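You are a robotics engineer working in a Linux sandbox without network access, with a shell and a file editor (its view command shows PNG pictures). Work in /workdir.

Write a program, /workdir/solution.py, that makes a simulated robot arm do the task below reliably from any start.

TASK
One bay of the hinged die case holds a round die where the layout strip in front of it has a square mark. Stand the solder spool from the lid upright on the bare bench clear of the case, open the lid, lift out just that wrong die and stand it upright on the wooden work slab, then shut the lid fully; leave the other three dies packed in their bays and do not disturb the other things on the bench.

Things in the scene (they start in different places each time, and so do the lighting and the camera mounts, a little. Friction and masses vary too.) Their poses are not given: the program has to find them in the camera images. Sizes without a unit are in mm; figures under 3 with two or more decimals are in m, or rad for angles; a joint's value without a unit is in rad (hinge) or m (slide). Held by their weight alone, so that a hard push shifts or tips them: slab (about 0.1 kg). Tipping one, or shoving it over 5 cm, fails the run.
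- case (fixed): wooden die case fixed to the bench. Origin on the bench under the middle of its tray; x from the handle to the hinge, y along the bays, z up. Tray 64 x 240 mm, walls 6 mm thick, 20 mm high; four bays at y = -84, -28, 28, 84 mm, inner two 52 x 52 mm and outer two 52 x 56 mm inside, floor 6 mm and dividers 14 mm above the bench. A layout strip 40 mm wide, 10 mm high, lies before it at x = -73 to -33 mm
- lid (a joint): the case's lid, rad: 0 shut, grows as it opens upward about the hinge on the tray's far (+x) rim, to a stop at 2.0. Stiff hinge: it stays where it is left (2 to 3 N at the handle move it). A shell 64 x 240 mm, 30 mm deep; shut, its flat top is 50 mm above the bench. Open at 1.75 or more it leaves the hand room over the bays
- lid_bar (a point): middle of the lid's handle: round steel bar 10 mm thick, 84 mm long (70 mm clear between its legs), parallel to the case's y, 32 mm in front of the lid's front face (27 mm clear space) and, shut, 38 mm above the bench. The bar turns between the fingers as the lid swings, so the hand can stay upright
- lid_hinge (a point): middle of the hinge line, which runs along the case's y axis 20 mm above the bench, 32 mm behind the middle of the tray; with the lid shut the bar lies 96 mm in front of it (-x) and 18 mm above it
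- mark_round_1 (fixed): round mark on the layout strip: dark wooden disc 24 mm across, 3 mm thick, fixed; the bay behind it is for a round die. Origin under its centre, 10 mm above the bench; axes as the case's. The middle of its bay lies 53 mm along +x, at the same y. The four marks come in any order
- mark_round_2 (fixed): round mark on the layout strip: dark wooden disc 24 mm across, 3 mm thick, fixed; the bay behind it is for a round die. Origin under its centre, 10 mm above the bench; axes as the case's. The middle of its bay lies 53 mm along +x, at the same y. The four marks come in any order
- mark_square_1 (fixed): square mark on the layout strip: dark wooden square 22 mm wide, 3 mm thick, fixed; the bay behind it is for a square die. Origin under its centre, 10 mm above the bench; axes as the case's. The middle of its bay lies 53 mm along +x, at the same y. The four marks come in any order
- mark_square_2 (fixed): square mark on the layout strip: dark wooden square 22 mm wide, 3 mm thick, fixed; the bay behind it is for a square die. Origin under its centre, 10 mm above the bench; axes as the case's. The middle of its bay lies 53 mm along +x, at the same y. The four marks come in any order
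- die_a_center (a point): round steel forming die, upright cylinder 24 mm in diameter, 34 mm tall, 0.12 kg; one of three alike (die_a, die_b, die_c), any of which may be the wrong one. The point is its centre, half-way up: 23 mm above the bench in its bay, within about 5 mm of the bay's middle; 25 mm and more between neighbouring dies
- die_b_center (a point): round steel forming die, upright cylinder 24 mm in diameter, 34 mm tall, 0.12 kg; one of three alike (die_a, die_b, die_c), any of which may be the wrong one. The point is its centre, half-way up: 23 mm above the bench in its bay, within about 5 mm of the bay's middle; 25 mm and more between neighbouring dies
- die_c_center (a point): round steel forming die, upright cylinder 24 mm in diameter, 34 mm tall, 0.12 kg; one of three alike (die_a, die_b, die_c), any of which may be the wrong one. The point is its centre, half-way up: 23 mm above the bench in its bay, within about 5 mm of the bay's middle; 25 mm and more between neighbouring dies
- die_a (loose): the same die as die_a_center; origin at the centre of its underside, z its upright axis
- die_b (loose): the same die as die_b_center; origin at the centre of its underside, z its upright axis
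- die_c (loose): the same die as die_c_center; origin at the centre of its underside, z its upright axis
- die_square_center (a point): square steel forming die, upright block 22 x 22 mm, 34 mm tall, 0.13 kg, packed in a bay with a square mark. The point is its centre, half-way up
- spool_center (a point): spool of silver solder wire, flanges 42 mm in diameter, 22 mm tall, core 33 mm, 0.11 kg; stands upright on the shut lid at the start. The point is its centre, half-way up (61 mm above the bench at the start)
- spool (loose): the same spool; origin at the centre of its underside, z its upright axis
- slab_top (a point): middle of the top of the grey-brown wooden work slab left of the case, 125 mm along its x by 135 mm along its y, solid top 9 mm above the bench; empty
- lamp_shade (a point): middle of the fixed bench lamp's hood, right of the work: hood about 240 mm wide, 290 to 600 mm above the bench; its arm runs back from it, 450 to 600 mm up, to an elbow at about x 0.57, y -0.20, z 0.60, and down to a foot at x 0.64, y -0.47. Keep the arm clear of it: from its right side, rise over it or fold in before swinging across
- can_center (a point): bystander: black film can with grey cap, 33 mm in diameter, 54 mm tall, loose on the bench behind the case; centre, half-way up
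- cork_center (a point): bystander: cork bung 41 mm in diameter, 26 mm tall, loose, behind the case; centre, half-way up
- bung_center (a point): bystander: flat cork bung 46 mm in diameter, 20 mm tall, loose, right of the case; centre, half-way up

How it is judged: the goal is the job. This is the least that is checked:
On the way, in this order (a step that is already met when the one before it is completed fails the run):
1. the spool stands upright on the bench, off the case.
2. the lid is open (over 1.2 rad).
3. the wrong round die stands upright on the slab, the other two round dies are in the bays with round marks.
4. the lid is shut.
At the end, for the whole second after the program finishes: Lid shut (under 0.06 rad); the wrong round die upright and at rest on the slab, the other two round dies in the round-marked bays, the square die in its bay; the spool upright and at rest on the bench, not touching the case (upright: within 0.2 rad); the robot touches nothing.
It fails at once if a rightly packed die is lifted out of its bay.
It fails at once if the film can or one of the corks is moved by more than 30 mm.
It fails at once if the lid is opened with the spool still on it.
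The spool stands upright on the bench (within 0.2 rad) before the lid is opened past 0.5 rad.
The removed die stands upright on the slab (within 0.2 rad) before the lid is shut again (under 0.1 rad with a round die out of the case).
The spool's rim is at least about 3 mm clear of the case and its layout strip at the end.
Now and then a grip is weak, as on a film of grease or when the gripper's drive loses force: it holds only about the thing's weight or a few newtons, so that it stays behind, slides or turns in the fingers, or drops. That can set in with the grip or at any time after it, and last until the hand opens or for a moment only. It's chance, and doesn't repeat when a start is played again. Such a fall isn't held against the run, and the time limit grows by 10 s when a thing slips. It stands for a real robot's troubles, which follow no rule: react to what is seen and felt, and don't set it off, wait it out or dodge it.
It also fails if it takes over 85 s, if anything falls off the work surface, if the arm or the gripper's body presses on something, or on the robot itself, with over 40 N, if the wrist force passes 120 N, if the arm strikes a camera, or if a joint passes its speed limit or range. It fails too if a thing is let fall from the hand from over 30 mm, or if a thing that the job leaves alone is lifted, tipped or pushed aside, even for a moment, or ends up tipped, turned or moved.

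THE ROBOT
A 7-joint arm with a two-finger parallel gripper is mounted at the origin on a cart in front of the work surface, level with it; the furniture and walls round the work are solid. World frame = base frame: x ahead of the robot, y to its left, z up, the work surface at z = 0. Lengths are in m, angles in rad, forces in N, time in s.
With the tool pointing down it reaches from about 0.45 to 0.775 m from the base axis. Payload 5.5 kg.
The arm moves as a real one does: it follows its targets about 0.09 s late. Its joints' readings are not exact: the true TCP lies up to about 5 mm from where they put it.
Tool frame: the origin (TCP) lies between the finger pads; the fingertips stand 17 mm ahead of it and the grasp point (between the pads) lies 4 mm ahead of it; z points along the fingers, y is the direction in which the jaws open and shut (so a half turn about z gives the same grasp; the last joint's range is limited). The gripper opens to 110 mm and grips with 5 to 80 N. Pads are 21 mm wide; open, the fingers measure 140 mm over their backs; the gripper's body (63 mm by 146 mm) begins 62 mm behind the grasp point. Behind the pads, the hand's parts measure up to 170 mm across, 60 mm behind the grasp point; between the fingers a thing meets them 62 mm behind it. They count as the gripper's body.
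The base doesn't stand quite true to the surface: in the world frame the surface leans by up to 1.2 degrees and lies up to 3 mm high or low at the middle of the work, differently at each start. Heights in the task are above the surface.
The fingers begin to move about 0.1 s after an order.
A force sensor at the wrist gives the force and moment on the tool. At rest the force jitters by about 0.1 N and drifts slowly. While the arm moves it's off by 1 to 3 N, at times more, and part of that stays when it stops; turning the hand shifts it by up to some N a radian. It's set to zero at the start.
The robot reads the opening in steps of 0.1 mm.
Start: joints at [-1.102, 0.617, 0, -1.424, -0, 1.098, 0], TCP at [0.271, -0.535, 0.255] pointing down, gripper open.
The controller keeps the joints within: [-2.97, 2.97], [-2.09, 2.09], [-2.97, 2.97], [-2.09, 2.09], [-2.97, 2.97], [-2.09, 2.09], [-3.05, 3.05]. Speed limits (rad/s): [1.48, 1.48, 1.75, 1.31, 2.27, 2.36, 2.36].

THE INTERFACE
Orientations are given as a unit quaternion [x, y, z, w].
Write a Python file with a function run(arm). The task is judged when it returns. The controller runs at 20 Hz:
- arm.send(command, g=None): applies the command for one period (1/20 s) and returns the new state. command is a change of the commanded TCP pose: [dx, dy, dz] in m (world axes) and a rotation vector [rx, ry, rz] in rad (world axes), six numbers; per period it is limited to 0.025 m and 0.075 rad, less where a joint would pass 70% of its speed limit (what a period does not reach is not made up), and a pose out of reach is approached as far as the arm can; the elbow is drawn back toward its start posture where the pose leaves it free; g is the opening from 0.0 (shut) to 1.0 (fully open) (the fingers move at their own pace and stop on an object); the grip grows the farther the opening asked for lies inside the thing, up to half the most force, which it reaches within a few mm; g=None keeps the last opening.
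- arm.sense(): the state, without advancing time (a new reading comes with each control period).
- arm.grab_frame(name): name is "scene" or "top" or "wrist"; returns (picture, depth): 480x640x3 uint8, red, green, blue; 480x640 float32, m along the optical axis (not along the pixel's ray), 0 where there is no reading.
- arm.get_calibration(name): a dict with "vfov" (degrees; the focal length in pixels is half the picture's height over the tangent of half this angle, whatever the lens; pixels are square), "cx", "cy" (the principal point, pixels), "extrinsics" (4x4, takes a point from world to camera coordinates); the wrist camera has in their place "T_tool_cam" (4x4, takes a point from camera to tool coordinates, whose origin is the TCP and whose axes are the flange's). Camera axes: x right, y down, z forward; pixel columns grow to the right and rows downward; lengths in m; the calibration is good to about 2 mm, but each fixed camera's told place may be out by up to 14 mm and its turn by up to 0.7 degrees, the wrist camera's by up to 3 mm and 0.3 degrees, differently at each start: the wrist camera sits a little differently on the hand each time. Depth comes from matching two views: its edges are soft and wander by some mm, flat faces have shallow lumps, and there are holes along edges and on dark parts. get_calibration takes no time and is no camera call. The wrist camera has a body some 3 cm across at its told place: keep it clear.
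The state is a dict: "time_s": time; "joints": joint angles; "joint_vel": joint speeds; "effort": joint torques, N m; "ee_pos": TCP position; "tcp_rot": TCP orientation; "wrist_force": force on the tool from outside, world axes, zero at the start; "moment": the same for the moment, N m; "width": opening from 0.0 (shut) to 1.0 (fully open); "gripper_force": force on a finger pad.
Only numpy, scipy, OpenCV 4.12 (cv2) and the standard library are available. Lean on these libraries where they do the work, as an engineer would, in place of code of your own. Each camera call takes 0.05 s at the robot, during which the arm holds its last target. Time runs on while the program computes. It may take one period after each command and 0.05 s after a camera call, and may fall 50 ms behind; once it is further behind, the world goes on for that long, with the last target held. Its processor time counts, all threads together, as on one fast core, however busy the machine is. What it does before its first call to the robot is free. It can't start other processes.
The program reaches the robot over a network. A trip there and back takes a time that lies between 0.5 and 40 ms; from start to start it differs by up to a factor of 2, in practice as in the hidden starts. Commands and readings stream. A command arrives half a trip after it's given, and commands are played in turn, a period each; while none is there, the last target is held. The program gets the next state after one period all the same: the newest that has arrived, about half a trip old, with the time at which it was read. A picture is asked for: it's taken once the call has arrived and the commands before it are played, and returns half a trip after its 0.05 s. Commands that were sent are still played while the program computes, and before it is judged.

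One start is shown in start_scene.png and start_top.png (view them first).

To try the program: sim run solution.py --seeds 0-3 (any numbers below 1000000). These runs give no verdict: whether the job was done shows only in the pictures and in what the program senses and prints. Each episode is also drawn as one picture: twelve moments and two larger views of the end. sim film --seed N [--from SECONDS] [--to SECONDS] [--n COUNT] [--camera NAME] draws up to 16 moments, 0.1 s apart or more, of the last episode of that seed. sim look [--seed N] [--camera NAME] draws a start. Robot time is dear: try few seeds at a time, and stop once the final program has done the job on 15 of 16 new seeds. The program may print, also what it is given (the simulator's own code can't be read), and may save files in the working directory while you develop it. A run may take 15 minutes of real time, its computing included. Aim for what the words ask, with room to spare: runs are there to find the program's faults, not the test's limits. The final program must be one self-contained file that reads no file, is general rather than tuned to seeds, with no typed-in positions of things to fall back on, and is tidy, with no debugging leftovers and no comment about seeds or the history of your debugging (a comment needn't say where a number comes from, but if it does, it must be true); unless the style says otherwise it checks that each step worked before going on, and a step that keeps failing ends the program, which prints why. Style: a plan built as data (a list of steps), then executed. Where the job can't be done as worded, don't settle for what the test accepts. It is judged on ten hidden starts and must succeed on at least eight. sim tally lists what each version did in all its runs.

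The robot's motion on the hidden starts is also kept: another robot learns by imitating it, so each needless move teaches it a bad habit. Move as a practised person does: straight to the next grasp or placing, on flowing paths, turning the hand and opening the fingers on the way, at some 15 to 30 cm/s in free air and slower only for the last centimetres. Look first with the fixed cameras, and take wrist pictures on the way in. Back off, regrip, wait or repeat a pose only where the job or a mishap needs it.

View /workdir/start_scene.png

View /workdir/start_top.png

```bash
cd /workdir; ls -la; sim --help; sim run --help; sim film --help; sim look --help; python3 -V; nproc
```

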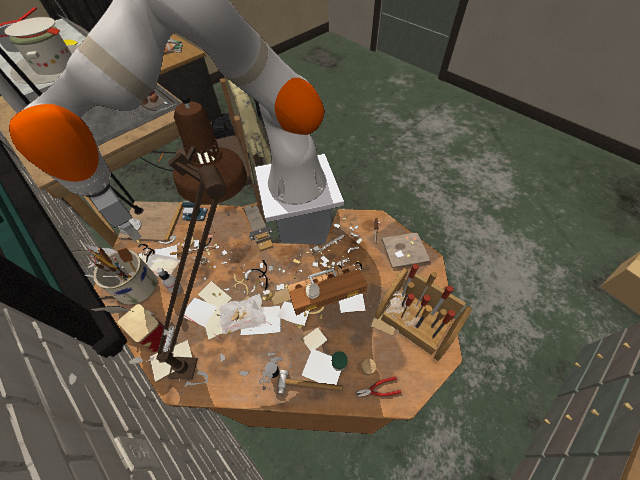

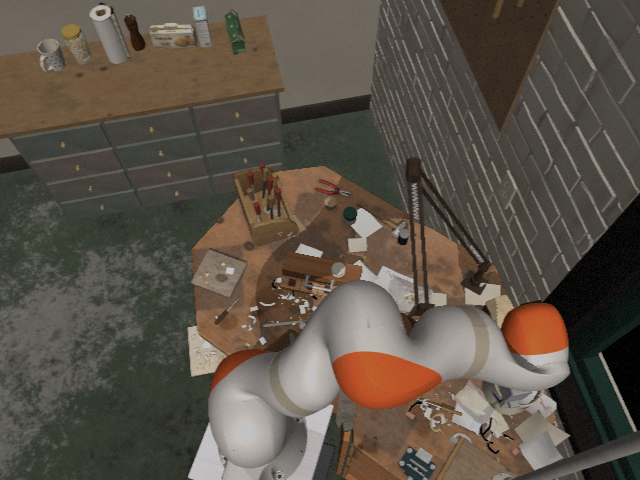

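```text
total 1052
drwxr-xr-x  3 agent agent   4096 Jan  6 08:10 .
drwxr-xr-x 23 root  root    4096 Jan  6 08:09 ..
drwxr-xr-x  2 agent agent   4096 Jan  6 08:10 pics
-rw-r--r--  1 agent agent 538635 Jan  1  1970 start_scene.png
-rw-r--r--  1 agent agent 521230 Jan  1  1970 start_top.png
usage: sim [-h] {run,look,film,tally} ...

positional arguments:
  {run,look,film,tally}

options:
  -h, --help            show this help message and exit
usage: sim run [-h] [--seeds SEEDS] [--film] program

positional arguments:
  program

options:
  -h, --help     show this help message and exit
  --seeds SEEDS
  --film
usage: sim film [-h] [--seed SEED] [--from START] [--to STOP] [--n N]
                [--camera CAMERA]

options:
  -h, --help       show this help message and exit
  --seed SEED
  --from START
  --to STOP
  --n N
  --camera CAMERA
usage: sim look [-h] [--seed SEED] [--camera CAMERA]

options:
  -h, --help       show this help message and exit
  --seed SEED
  --camera CAMERA
Python 3.13.15
4
```

```bash
cd /workdir; ls pics; sim look --seed 1; sim look --seed 1 --camera wrist; sim tally; python3 -c "import matplotlib; print(matplotlib.__version__)"; pip list 2>/dev/null
mkdir -p dev; cat > dev/grab.py <<'E'
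import numpy as np, pickle, time
def run(arm):
    d={}
    for n in ('scene','top','wrist'):
        d[n]=(arm.grab_frame(n),arm.get_calibration(n))
        print(n,d[n][1])
    d['s']=arm.sense(); print(d['s'])
    pickle.dump(d,open('/workdir/dev/start_%d.pkl'%int(time.time()*1000),'wb'))
E
sim run dev/grab.py --seeds 0-3; ls dev pics
```

```text
picture: /workdir/pics/look_1.png
picture: /workdir/pics/look_2.png
no runs yet
seed 0: ran (1.47 s)
  peaks (forces smoothed over 0.04 s; joint_speed as a share of its limit): {'wrist_N': 0.03, 'joint_speed': 0.0}
  printed:
    scene {'vfov': 74.0, 'cx': 323.4048943044208, 'cy': 240.41553643054007, 'extrinsics': array([[ 0.21370452,  0.97689352,  0.00307031, -0.0814555 ],
           [ 0.78619911, -0.17012115, -0.59409574, -0.22539264],
           [-0.57984596,  0.12937482, -0.80438848,  1.34372503],
           [ 0.        ,  0.        ,  0.        ,  1.        ]])}
    top {'vfov': 44.178847074657895, 'cx': 321.9083098319262, 'cy': 241.48533968060585, 'extrinsics': array([[ 0.30041389, -0.95375969, -0.00969275, -0.15269901],
           [-0.84422007, -0.2611544 , -0.46807141,  0.55803402],
           [ 0.44389634,  0.14879796, -0.88363748,  1.61271071],
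           [ 0.        ,  0.        ,  0.        ,  1.        ]])}
    wrist {'vfov': 52.332250047145514, 'cx': 319.221055006502, 'cy': 241.57688407745124, 'T_tool_cam': array([[ 5.29262126e-04,  9.58024367e-01,  2.86686294e-01,
            -7.30076276e-02],
           [-9.99999812e-01,  4.18416361e-04,  4.47907553e-04,
            -3.82524571e-03],
           [ 3.09152114e-04, -2.86686477e-01,  9.58024409e-01,
            -1.20626782e-01],
           [ 0.00000000e+00,  0.00000000e+00,  0.00000000e+00,
             1.00000000e+00]])}
    {'time_s': 0.1667, 'joints': array([-1.10200842e+00,  6.17286720e-01,  1.38552158e-05, -1.42440196e+00,
           -1.15013903e-05,  1.09831402e+00,  1.94936900e-06]), 'joint_vel': array([-0.00217562,  0.00025617, -0.00164684,  0.00111135,  0.00068191,
           -0.00172493,  0.00034695]), 'effort': array([-2.68440327e-01, -5.98857952e+01, -5.97800257e-01,  2.48335362e+01,
           -6.54910980e-01, -3.38012507e-02, -3.63821561e-02]), 'ee_pos': array([ 0.27108557, -0.53526384,  0.25451748]), 'tcp_rot': array([ 5.23536706e-01,  8.52002750e-01, -4.17148958e-04,  6.76740836e-04]), 'wrist_force': array([0.09389677, 0.02862031, 0.05255896]), 'moment': array([-0.00388345, -0.02560808, -0.00095984]), 'gripper_force': 0.0, 'width': 1.0005067873303166}
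seed 1: ran (1.46 s)
  peaks (forces smoothed over 0.04 s; joint_speed as a share of its limit): {'wrist_N': 0.05, 'joint_speed': 0.0}
  printed:
    scene {'vfov': 74.0, 'cx': 323.4048943044208, 'cy': 240.41553643054007, 'extrinsics': array([[ 2.14465083e-01,  9.76730919e-01,  1.20035156e-03,
            -1.19446160e-01],
           [ 8.00494467e-01, -1.75063637e-01, -5.73202696e-01,
            -2.90262582e-01],
           [-5.59654658e-01,  1.23892838e-01, -8.19412734e-01,
             1.34120527e+00],
           [ 0.00000000e+00,  0.00000000e+00,  0.00000000e+00,
             1.00000000e+00]])}
    top {'vfov': 44.178847074657895, 'cx': 321.9083098319262, 'cy': 241.48533968060585, 'extrinsics': array([[ 0.28573894, -0.9580608 , -0.02174314, -0.12883462],
           [-0.86512748, -0.2481297 , -0.43587394,  0.52094427],
           [ 0.41219861,  0.14335674, -0.89974505,  1.62370428],
           [ 0.        ,  0.        ,  0.        ,  1.        ]])}
    wrist {'vfov': 52.332250047145514, 'cx': 319.221055006502, 'cy': 241.57688407745124, 'T_tool_cam': array([[ 5.29262126e-04,  9.58024367e-01,  2.86686294e-01,
            -7.30074931e-02],
           [-9.99999812e-01,  4.18416361e-04,  4.47907553e-04,
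            -3.82560310e-03],
           [ 3.09152114e-04, -2.86686477e-01,  9.58024409e-01,
            -1.20624332e-01],
           [ 0.00000000e+00,  0.00000000e+00,  0.00000000e+00,
             1.00000000e+00]])}
    {'time_s': 0.1583, 'joints': array([-1.10201367e+00,  6.17297559e-01,  3.63770077e-08, -1.42438297e+00,
           -7.18394890e-06,  1.09830271e+00,  1.42915902e-05]), 'joint_vel': array([-0.00347179, -0.00312399, -0.00063584, -0.00227219,  0.00214592,
           -0.00140271, -0.00062754]), 'effort': array([ 9.19079547e-01, -6.00045400e+01, -2.94591276e-02,  2.47915004e+01,
           -5.97246190e-01, -2.81434480e-02,  1.48019374e-02]), 'ee_pos': array([ 0.27108158, -0.53527749,  0.25451776]), 'tcp_rot': array([ 5.23549830e-01,  8.51994676e-01, -4.24013951e-04,  6.83943697e-04]), 'wrist_force': array([ 0.01628728,  0.15007175, -0.03030834]), 'moment': array([-0.00126669,  0.00643217,  0.01002252]), 'gripper_force': 0.0, 'width': 1.0005067873303166}
seed 2: ran (1.46 s)
  peaks (forces smoothed over 0.04 s; joint_speed as a share of its limit): {'wrist_N': 0.02, 'joint_speed': 0.0}
  printed:
    scene {'vfov': 74.0, 'cx': 323.4048943044208, 'cy': 240.41553643054007, 'extrinsics': array([[ 0.18509724,  0.98229828,  0.0287942 , -0.07870318],
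           [ 0.81384915, -0.13680153, -0.56474321, -0.26695865],
           [-0.5508072 ,  0.12796655, -0.82476421,  1.32721331],
           [ 0.        ,  0.        ,  0.        ,  1.        ]])}
    top {'vfov': 44.178847074657895, 'cx': 321.9083098319262, 'cy': 241.48533968060585, 'extrinsics': array([[ 0.28347492, -0.95855554, -0.0285176 , -0.14125453],
           [-0.85031768, -0.23749369, -0.46963453,  0.54891436],
           [ 0.44339803,  0.15737863, -0.88240022,  1.64439679],
           [ 0.        ,  0.        ,  0.        ,  1.        ]])}
    wrist {'vfov': 52.332250047145514, 'cx': 319.221055006502, 'cy': 241.57688407745124, 'T_tool_cam': array([[ 5.29262126e-04,  9.58024367e-01,  2.86686294e-01,
            -7.30104750e-02],
           [-9.99999812e-01,  4.18416361e-04,  4.47907553e-04,
            -3.82663491e-03],
           [ 3.09152114e-04, -2.86686477e-01,  9.58024409e-01,
            -1.20621693e-01],
           [ 0.00000000e+00,  0.00000000e+00,  0.00000000e+00,
             1.00000000e+00]])}
    {'time_s': 0.1583, 'joints': array([-1.10202001e+00,  6.17311802e-01,  5.41257293e-06, -1.42439805e+00,
           -1.21670845e-05,  1.09829374e+00, -1.23001553e-05]), 'joint_vel': array([-0.00177139,  0.0004528 ,  0.0014291 ,  0.00138353,  0.00114674,
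            0.00023474,  0.00115235]), 'effort': array([-5.24829612e-01, -5.98937279e+01, -7.94747862e-01,  2.48278676e+01,
           -6.37793307e-01,  4.31735822e-03, -5.04804074e-02]), 'ee_pos': array([ 0.27107712, -0.53527318,  0.25450384]), 'tcp_rot': array([ 5.23538378e-01,  8.52001723e-01, -4.19261779e-04,  6.74921165e-04]), 'wrist_force': array([-0.15296586,  0.11040189,  0.06087534]), 'moment': array([0.0107009 , 0.00268625, 0.0034595 ]), 'gripper_force': 0.0, 'width': 1.0005067873303166}
seed 3: ran (1.46 s)
  peaks (forces smoothed over 0.04 s; joint_speed as a share of its limit): {'wrist_N': 0.05, 'joint_speed': 0.0}
  printed:
    scene {'vfov': 74.0, 'cx': 323.4048943044208, 'cy': 240.41553643054007, 'extrinsics': array([[ 0.20352721,  0.97888609,  0.01893922, -0.10775846],
           [ 0.81239662, -0.15805176, -0.56127656, -0.25884478],
           [-0.54643244,  0.12962121, -0.82741159,  1.33080583],
           [ 0.        ,  0.        ,  0.        ,  1.        ]])}
    top {'vfov': 44.178847074657895, 'cx': 321.9083098319262, 'cy': 241.48533968060585, 'extrinsics': array([[ 3.14196755e-01, -9.49357334e-01,  1.02516636e-03,
            -1.64852328e-01],
           [-8.37506929e-01, -2.77687233e-01, -4.70608057e-01,
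             5.26918625e-01],
           [ 4.47059886e-01,  1.47004941e-01, -8.82341774e-01,
             1.63011859e+00],
           [ 0.00000000e+00,  0.00000000e+00,  0.00000000e+00,
             1.00000000e+00]])}
    wrist {'vfov': 52.332250047145514, 'cx': 319.221055006502, 'cy': 241.57688407745124, 'T_tool_cam': array([[ 5.29262126e-04,  9.58024367e-01,  2.86686294e-01,
            -7.30085461e-02],
           [-9.99999812e-01,  4.18416361e-04,  4.47907553e-04,
            -3.82568954e-03],
           [ 3.09152114e-04, -2.86686477e-01,  9.58024409e-01,
            -1.20625199e-01],
           [ 0.00000000e+00,  0.00000000e+00,  0.00000000e+00,
             1.00000000e+00]])}
    {'time_s': 0.1583, 'joints': array([-1.10199812e+00,  6.17296385e-01, -2.16964381e-05, -1.42438893e+00,
            5.96759135e-07,  1.09828506e+00,  1.18470898e-05]), 'joint_vel': array([ 0.00095973, -0.00113243,  0.0007886 , -0.00193437,  0.00184216,
            0.00054042, -0.00103486]), 'effort': array([-1.19098618e+00, -6.03832652e+01, -1.09425469e+00,  2.46113320e+01,
           -6.88586821e-01,  4.62282597e-02, -4.76015514e-03]), 'ee_pos': array([ 0.27108185, -0.53527977,  0.25451635]), 'tcp_rot': array([ 5.23551212e-01,  8.51993821e-01, -4.29787571e-04,  6.87941425e-04]), 'wrist_force': array([-0.06800219,  0.17251773,  0.06270026]), 'moment': array([ 0.00300034, -0.00287556,  0.01298352]), 'gripper_force': 0.0, 'width': 1.0005067873303166}
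4 run
dev:
grab.py
start_1799223027710.pkl
start_1799223028251.pkl
start_1799223028348.pkl

pics:
look_1.png
look_2.png
Traceback (most recent call last):
  File "<string>", line 1, in <module>
    import matplotlib; print(matplotlib.__version__)
    ^^^^^^^^^^^^^^^^^
ModuleNotFoundError: No module named 'matplotlib'
```

View /workdir/pics/look_1.png

View /workdir/pics/look_2.png

```bash
cd /workdir; cat > dev/util.py <<'E'
import numpy as np, cv2, pickle, glob
def cloud(depth,cal,T=None):
    f=240/np.tan(np.radians(cal['vfov'])/2)
    v,u=np.mgrid[:480,:640]
    P=np.stack([(u-cal['cx'])/f*depth,(v-cal['cy'])/f*depth,depth],-1)
    if T is None: T=np.linalg.inv(cal['extrinsics'])
    return P@T[:3,:3].T+T[:3,3]
def ortho(img,cal,z=0,x=(0.2,1.0),y=(-0.6,0.6),res=0.001,E=None):
    f=240/np.tan(np.radians(cal['vfov'])/2)
    X,Y=np.meshgrid(np.arange(x[1],x[0],-res),np.arange(y[1],y[0],-res),indexing='ij')
    if E is None:E=cal['extrinsics']
    P=np.stack([X,Y,X*0+z],-1)@E[:3,:3].T+E[:3,3]
    return cv2.remap(img,(P[...,0]/P[...,2]*f+cal['cx']).astype('f4'),(P[...,1]/P[...,2]*f+cal['cy']).astype('f4'),cv2.INTER_CUBIC)
E
cat > dev/v1.py <<'E'
from util import *
for i,f in enumerate(sorted(glob.glob('start_*.pkl'))):
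    d=pickle.load(open(f,'rb'))
    rows=[]
    for n in ('scene','top'):
        (im,dp),c=d[n]
        P=cloud(dp,c)
        h=cv2.applyColorMap(np.clip((P[...,2]+0.02)/0.12*255,0,255).astype('u1'),cv2.COLORMAP_TURBO); h[dp==0]=0
        rows.append(np.hstack([ortho(im[...,::-1].copy(),c,res=0.0013),ortho(h,c,res=0.0013)]))
    cv2.imwrite(f'o{i}.png',np.vstack(rows))
E
cd dev; python3 v1.py
```

View /workdir/dev/o0.png

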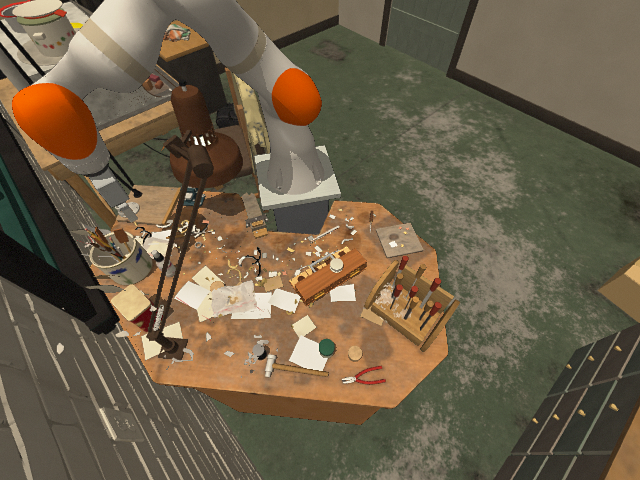

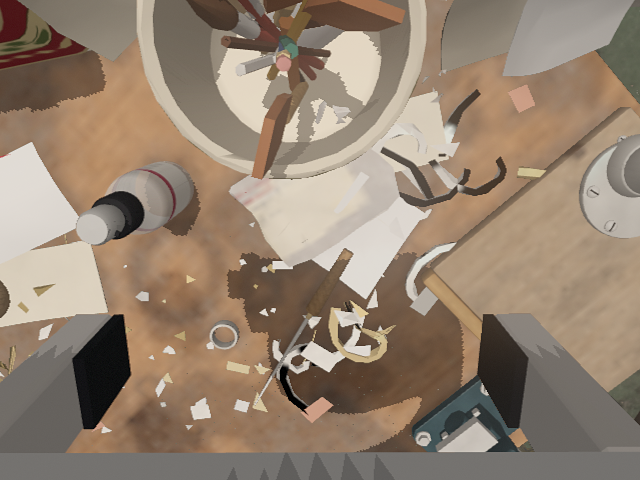

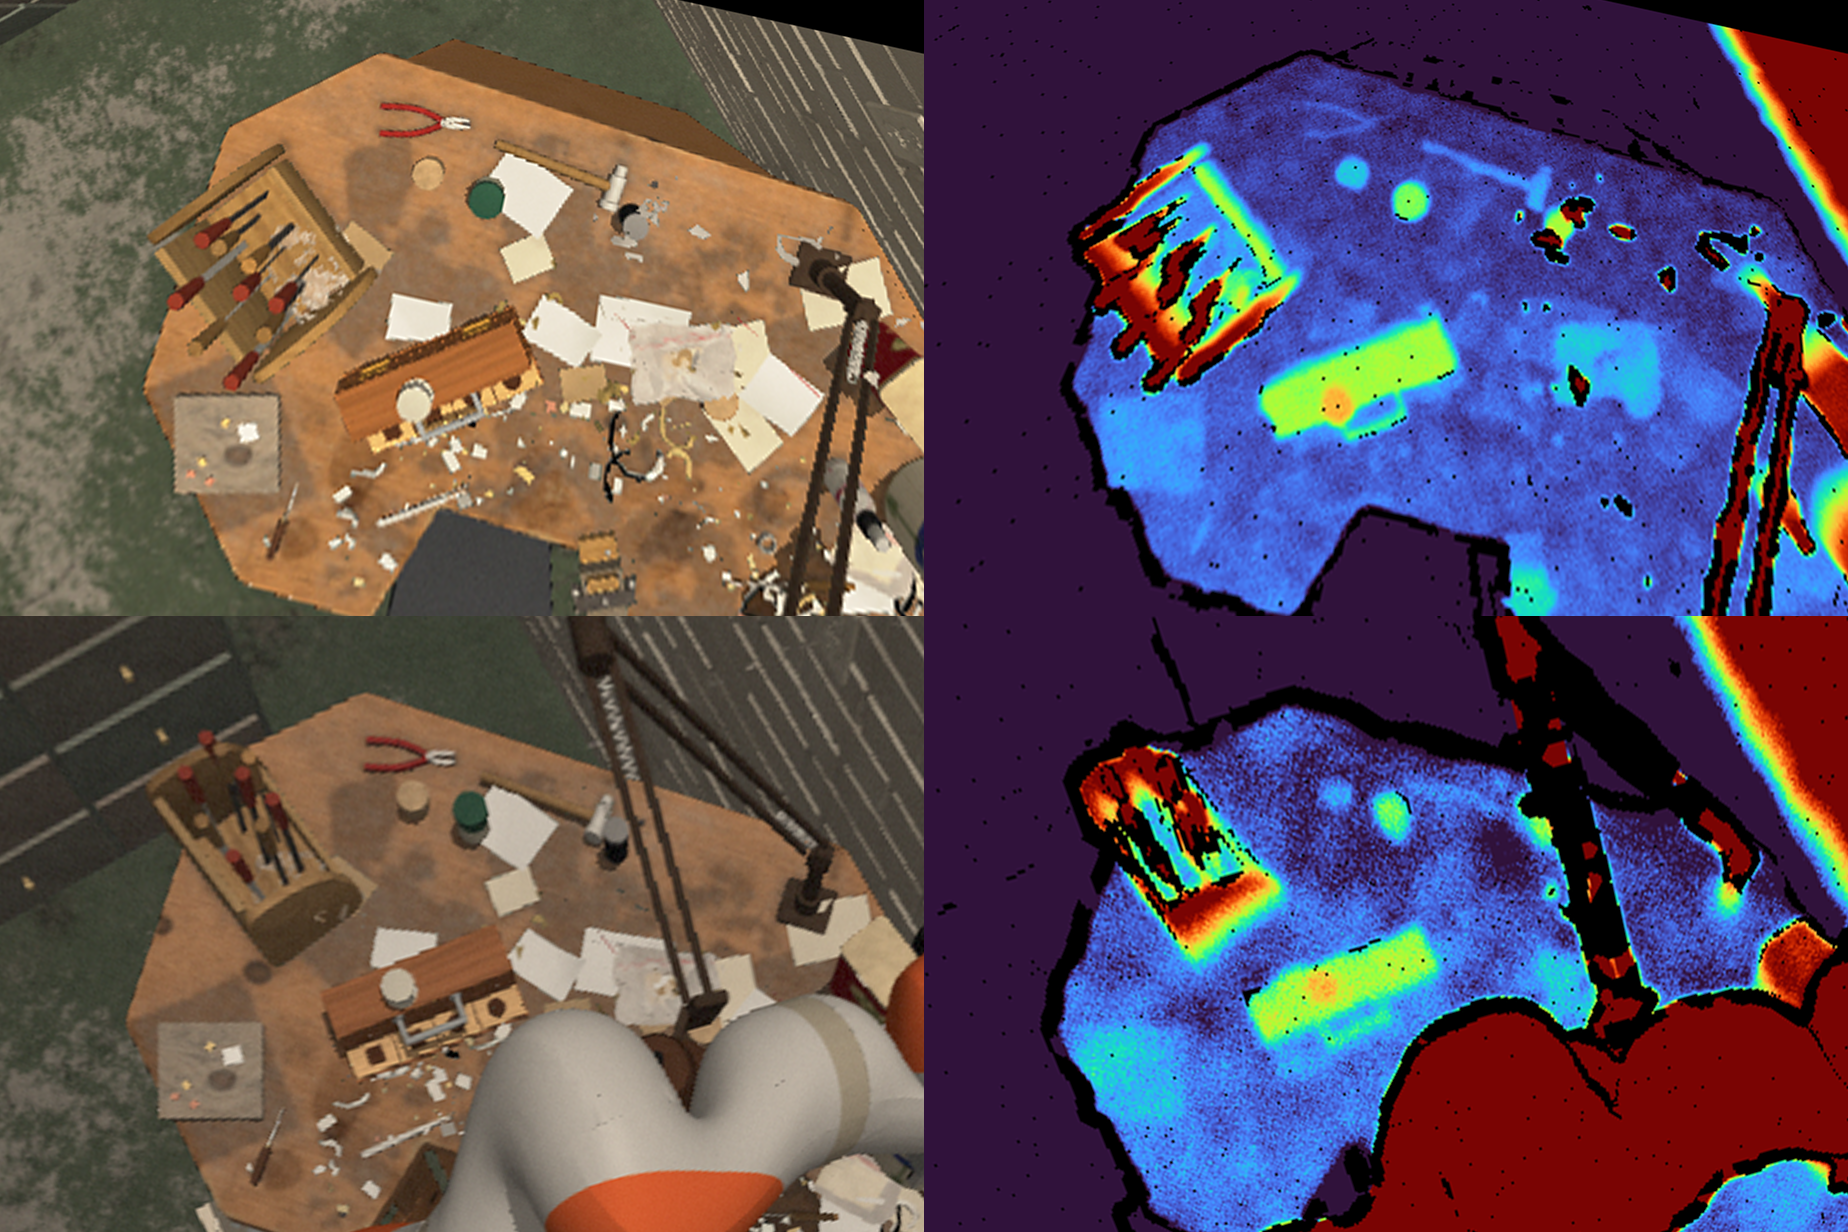

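```bash
cd /workdir/dev; cat > v2.py <<'E'
from util import *
rows=[]
for i,f in enumerate(sorted(glob.glob('start_*.pkl'))):
    d=pickle.load(open(f,'rb'))
    pts=[];cols=[]
    for n in ('scene','top'):
        (im,dp),c=d[n]
        P=cloud(dp,c); pts.append(P[dp>0]); cols.append(im[dp>0][:,::-1])
    (im,dp),c=d['scene']
    P=np.vstack(pts);C=np.vstack(cols)
    m=(P[:,2]>0.1)&(P[:,0]<0.9)&(P[:,0]>-0.1)&(abs(P[:,1]+0.1)<0.7)&(P[:,2]<1)
    P=P[m];C=C[m]
    def pl(a,b,o,col):
        I=np.full((700,700,3),255,'u1')
        for k in range(0,700,50): I[k]=200;I[:,k]=200
        s=np.argsort(o)
        I[np.clip(b[s]*500,0,699).astype(int),np.clip(a[s]*500,0,699).astype(int)]=col[s]
        return I
    H=cv2.applyColorMap((P[:,2]*255).astype('u1')[:,None],cv2.COLORMAP_TURBO)[:,0]
    rows.append(np.hstack([pl(0.6-P[:,1],1.0-P[:,0],-P[:,2],C),pl(0.6-P[:,1],1.0-P[:,2],P[:,0],C),pl(P[:,0]+.2,1.0-P[:,2],P[:,1],C)]))
cv2.imwrite('lamp.png',np.vstack(rows[:2]))
rows=[]
for i,f in enumerate(sorted(glob.glob('start_*.pkl'))):
    d=pickle.load(open(f,'rb'))
    (im,dp),c=d['scene']
    P=cloud(dp,c)
    h=cv2.applyColorMap(np.clip((P[...,2]+0.02)/0.12*255,0,255).astype('u1'),cv2.COLORMAP_TURBO); h[dp==0]=0
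    rows.append(np.hstack([ortho(im[...,::-1].copy(),c,res=0.0013),ortho(h,c,res=0.0013)]))
cv2.imwrite('o.png',np.vstack(rows[1:]))
E
python3 v2.py
```

View /workdir/dev/lamp.png

View /workdir/dev/o.png

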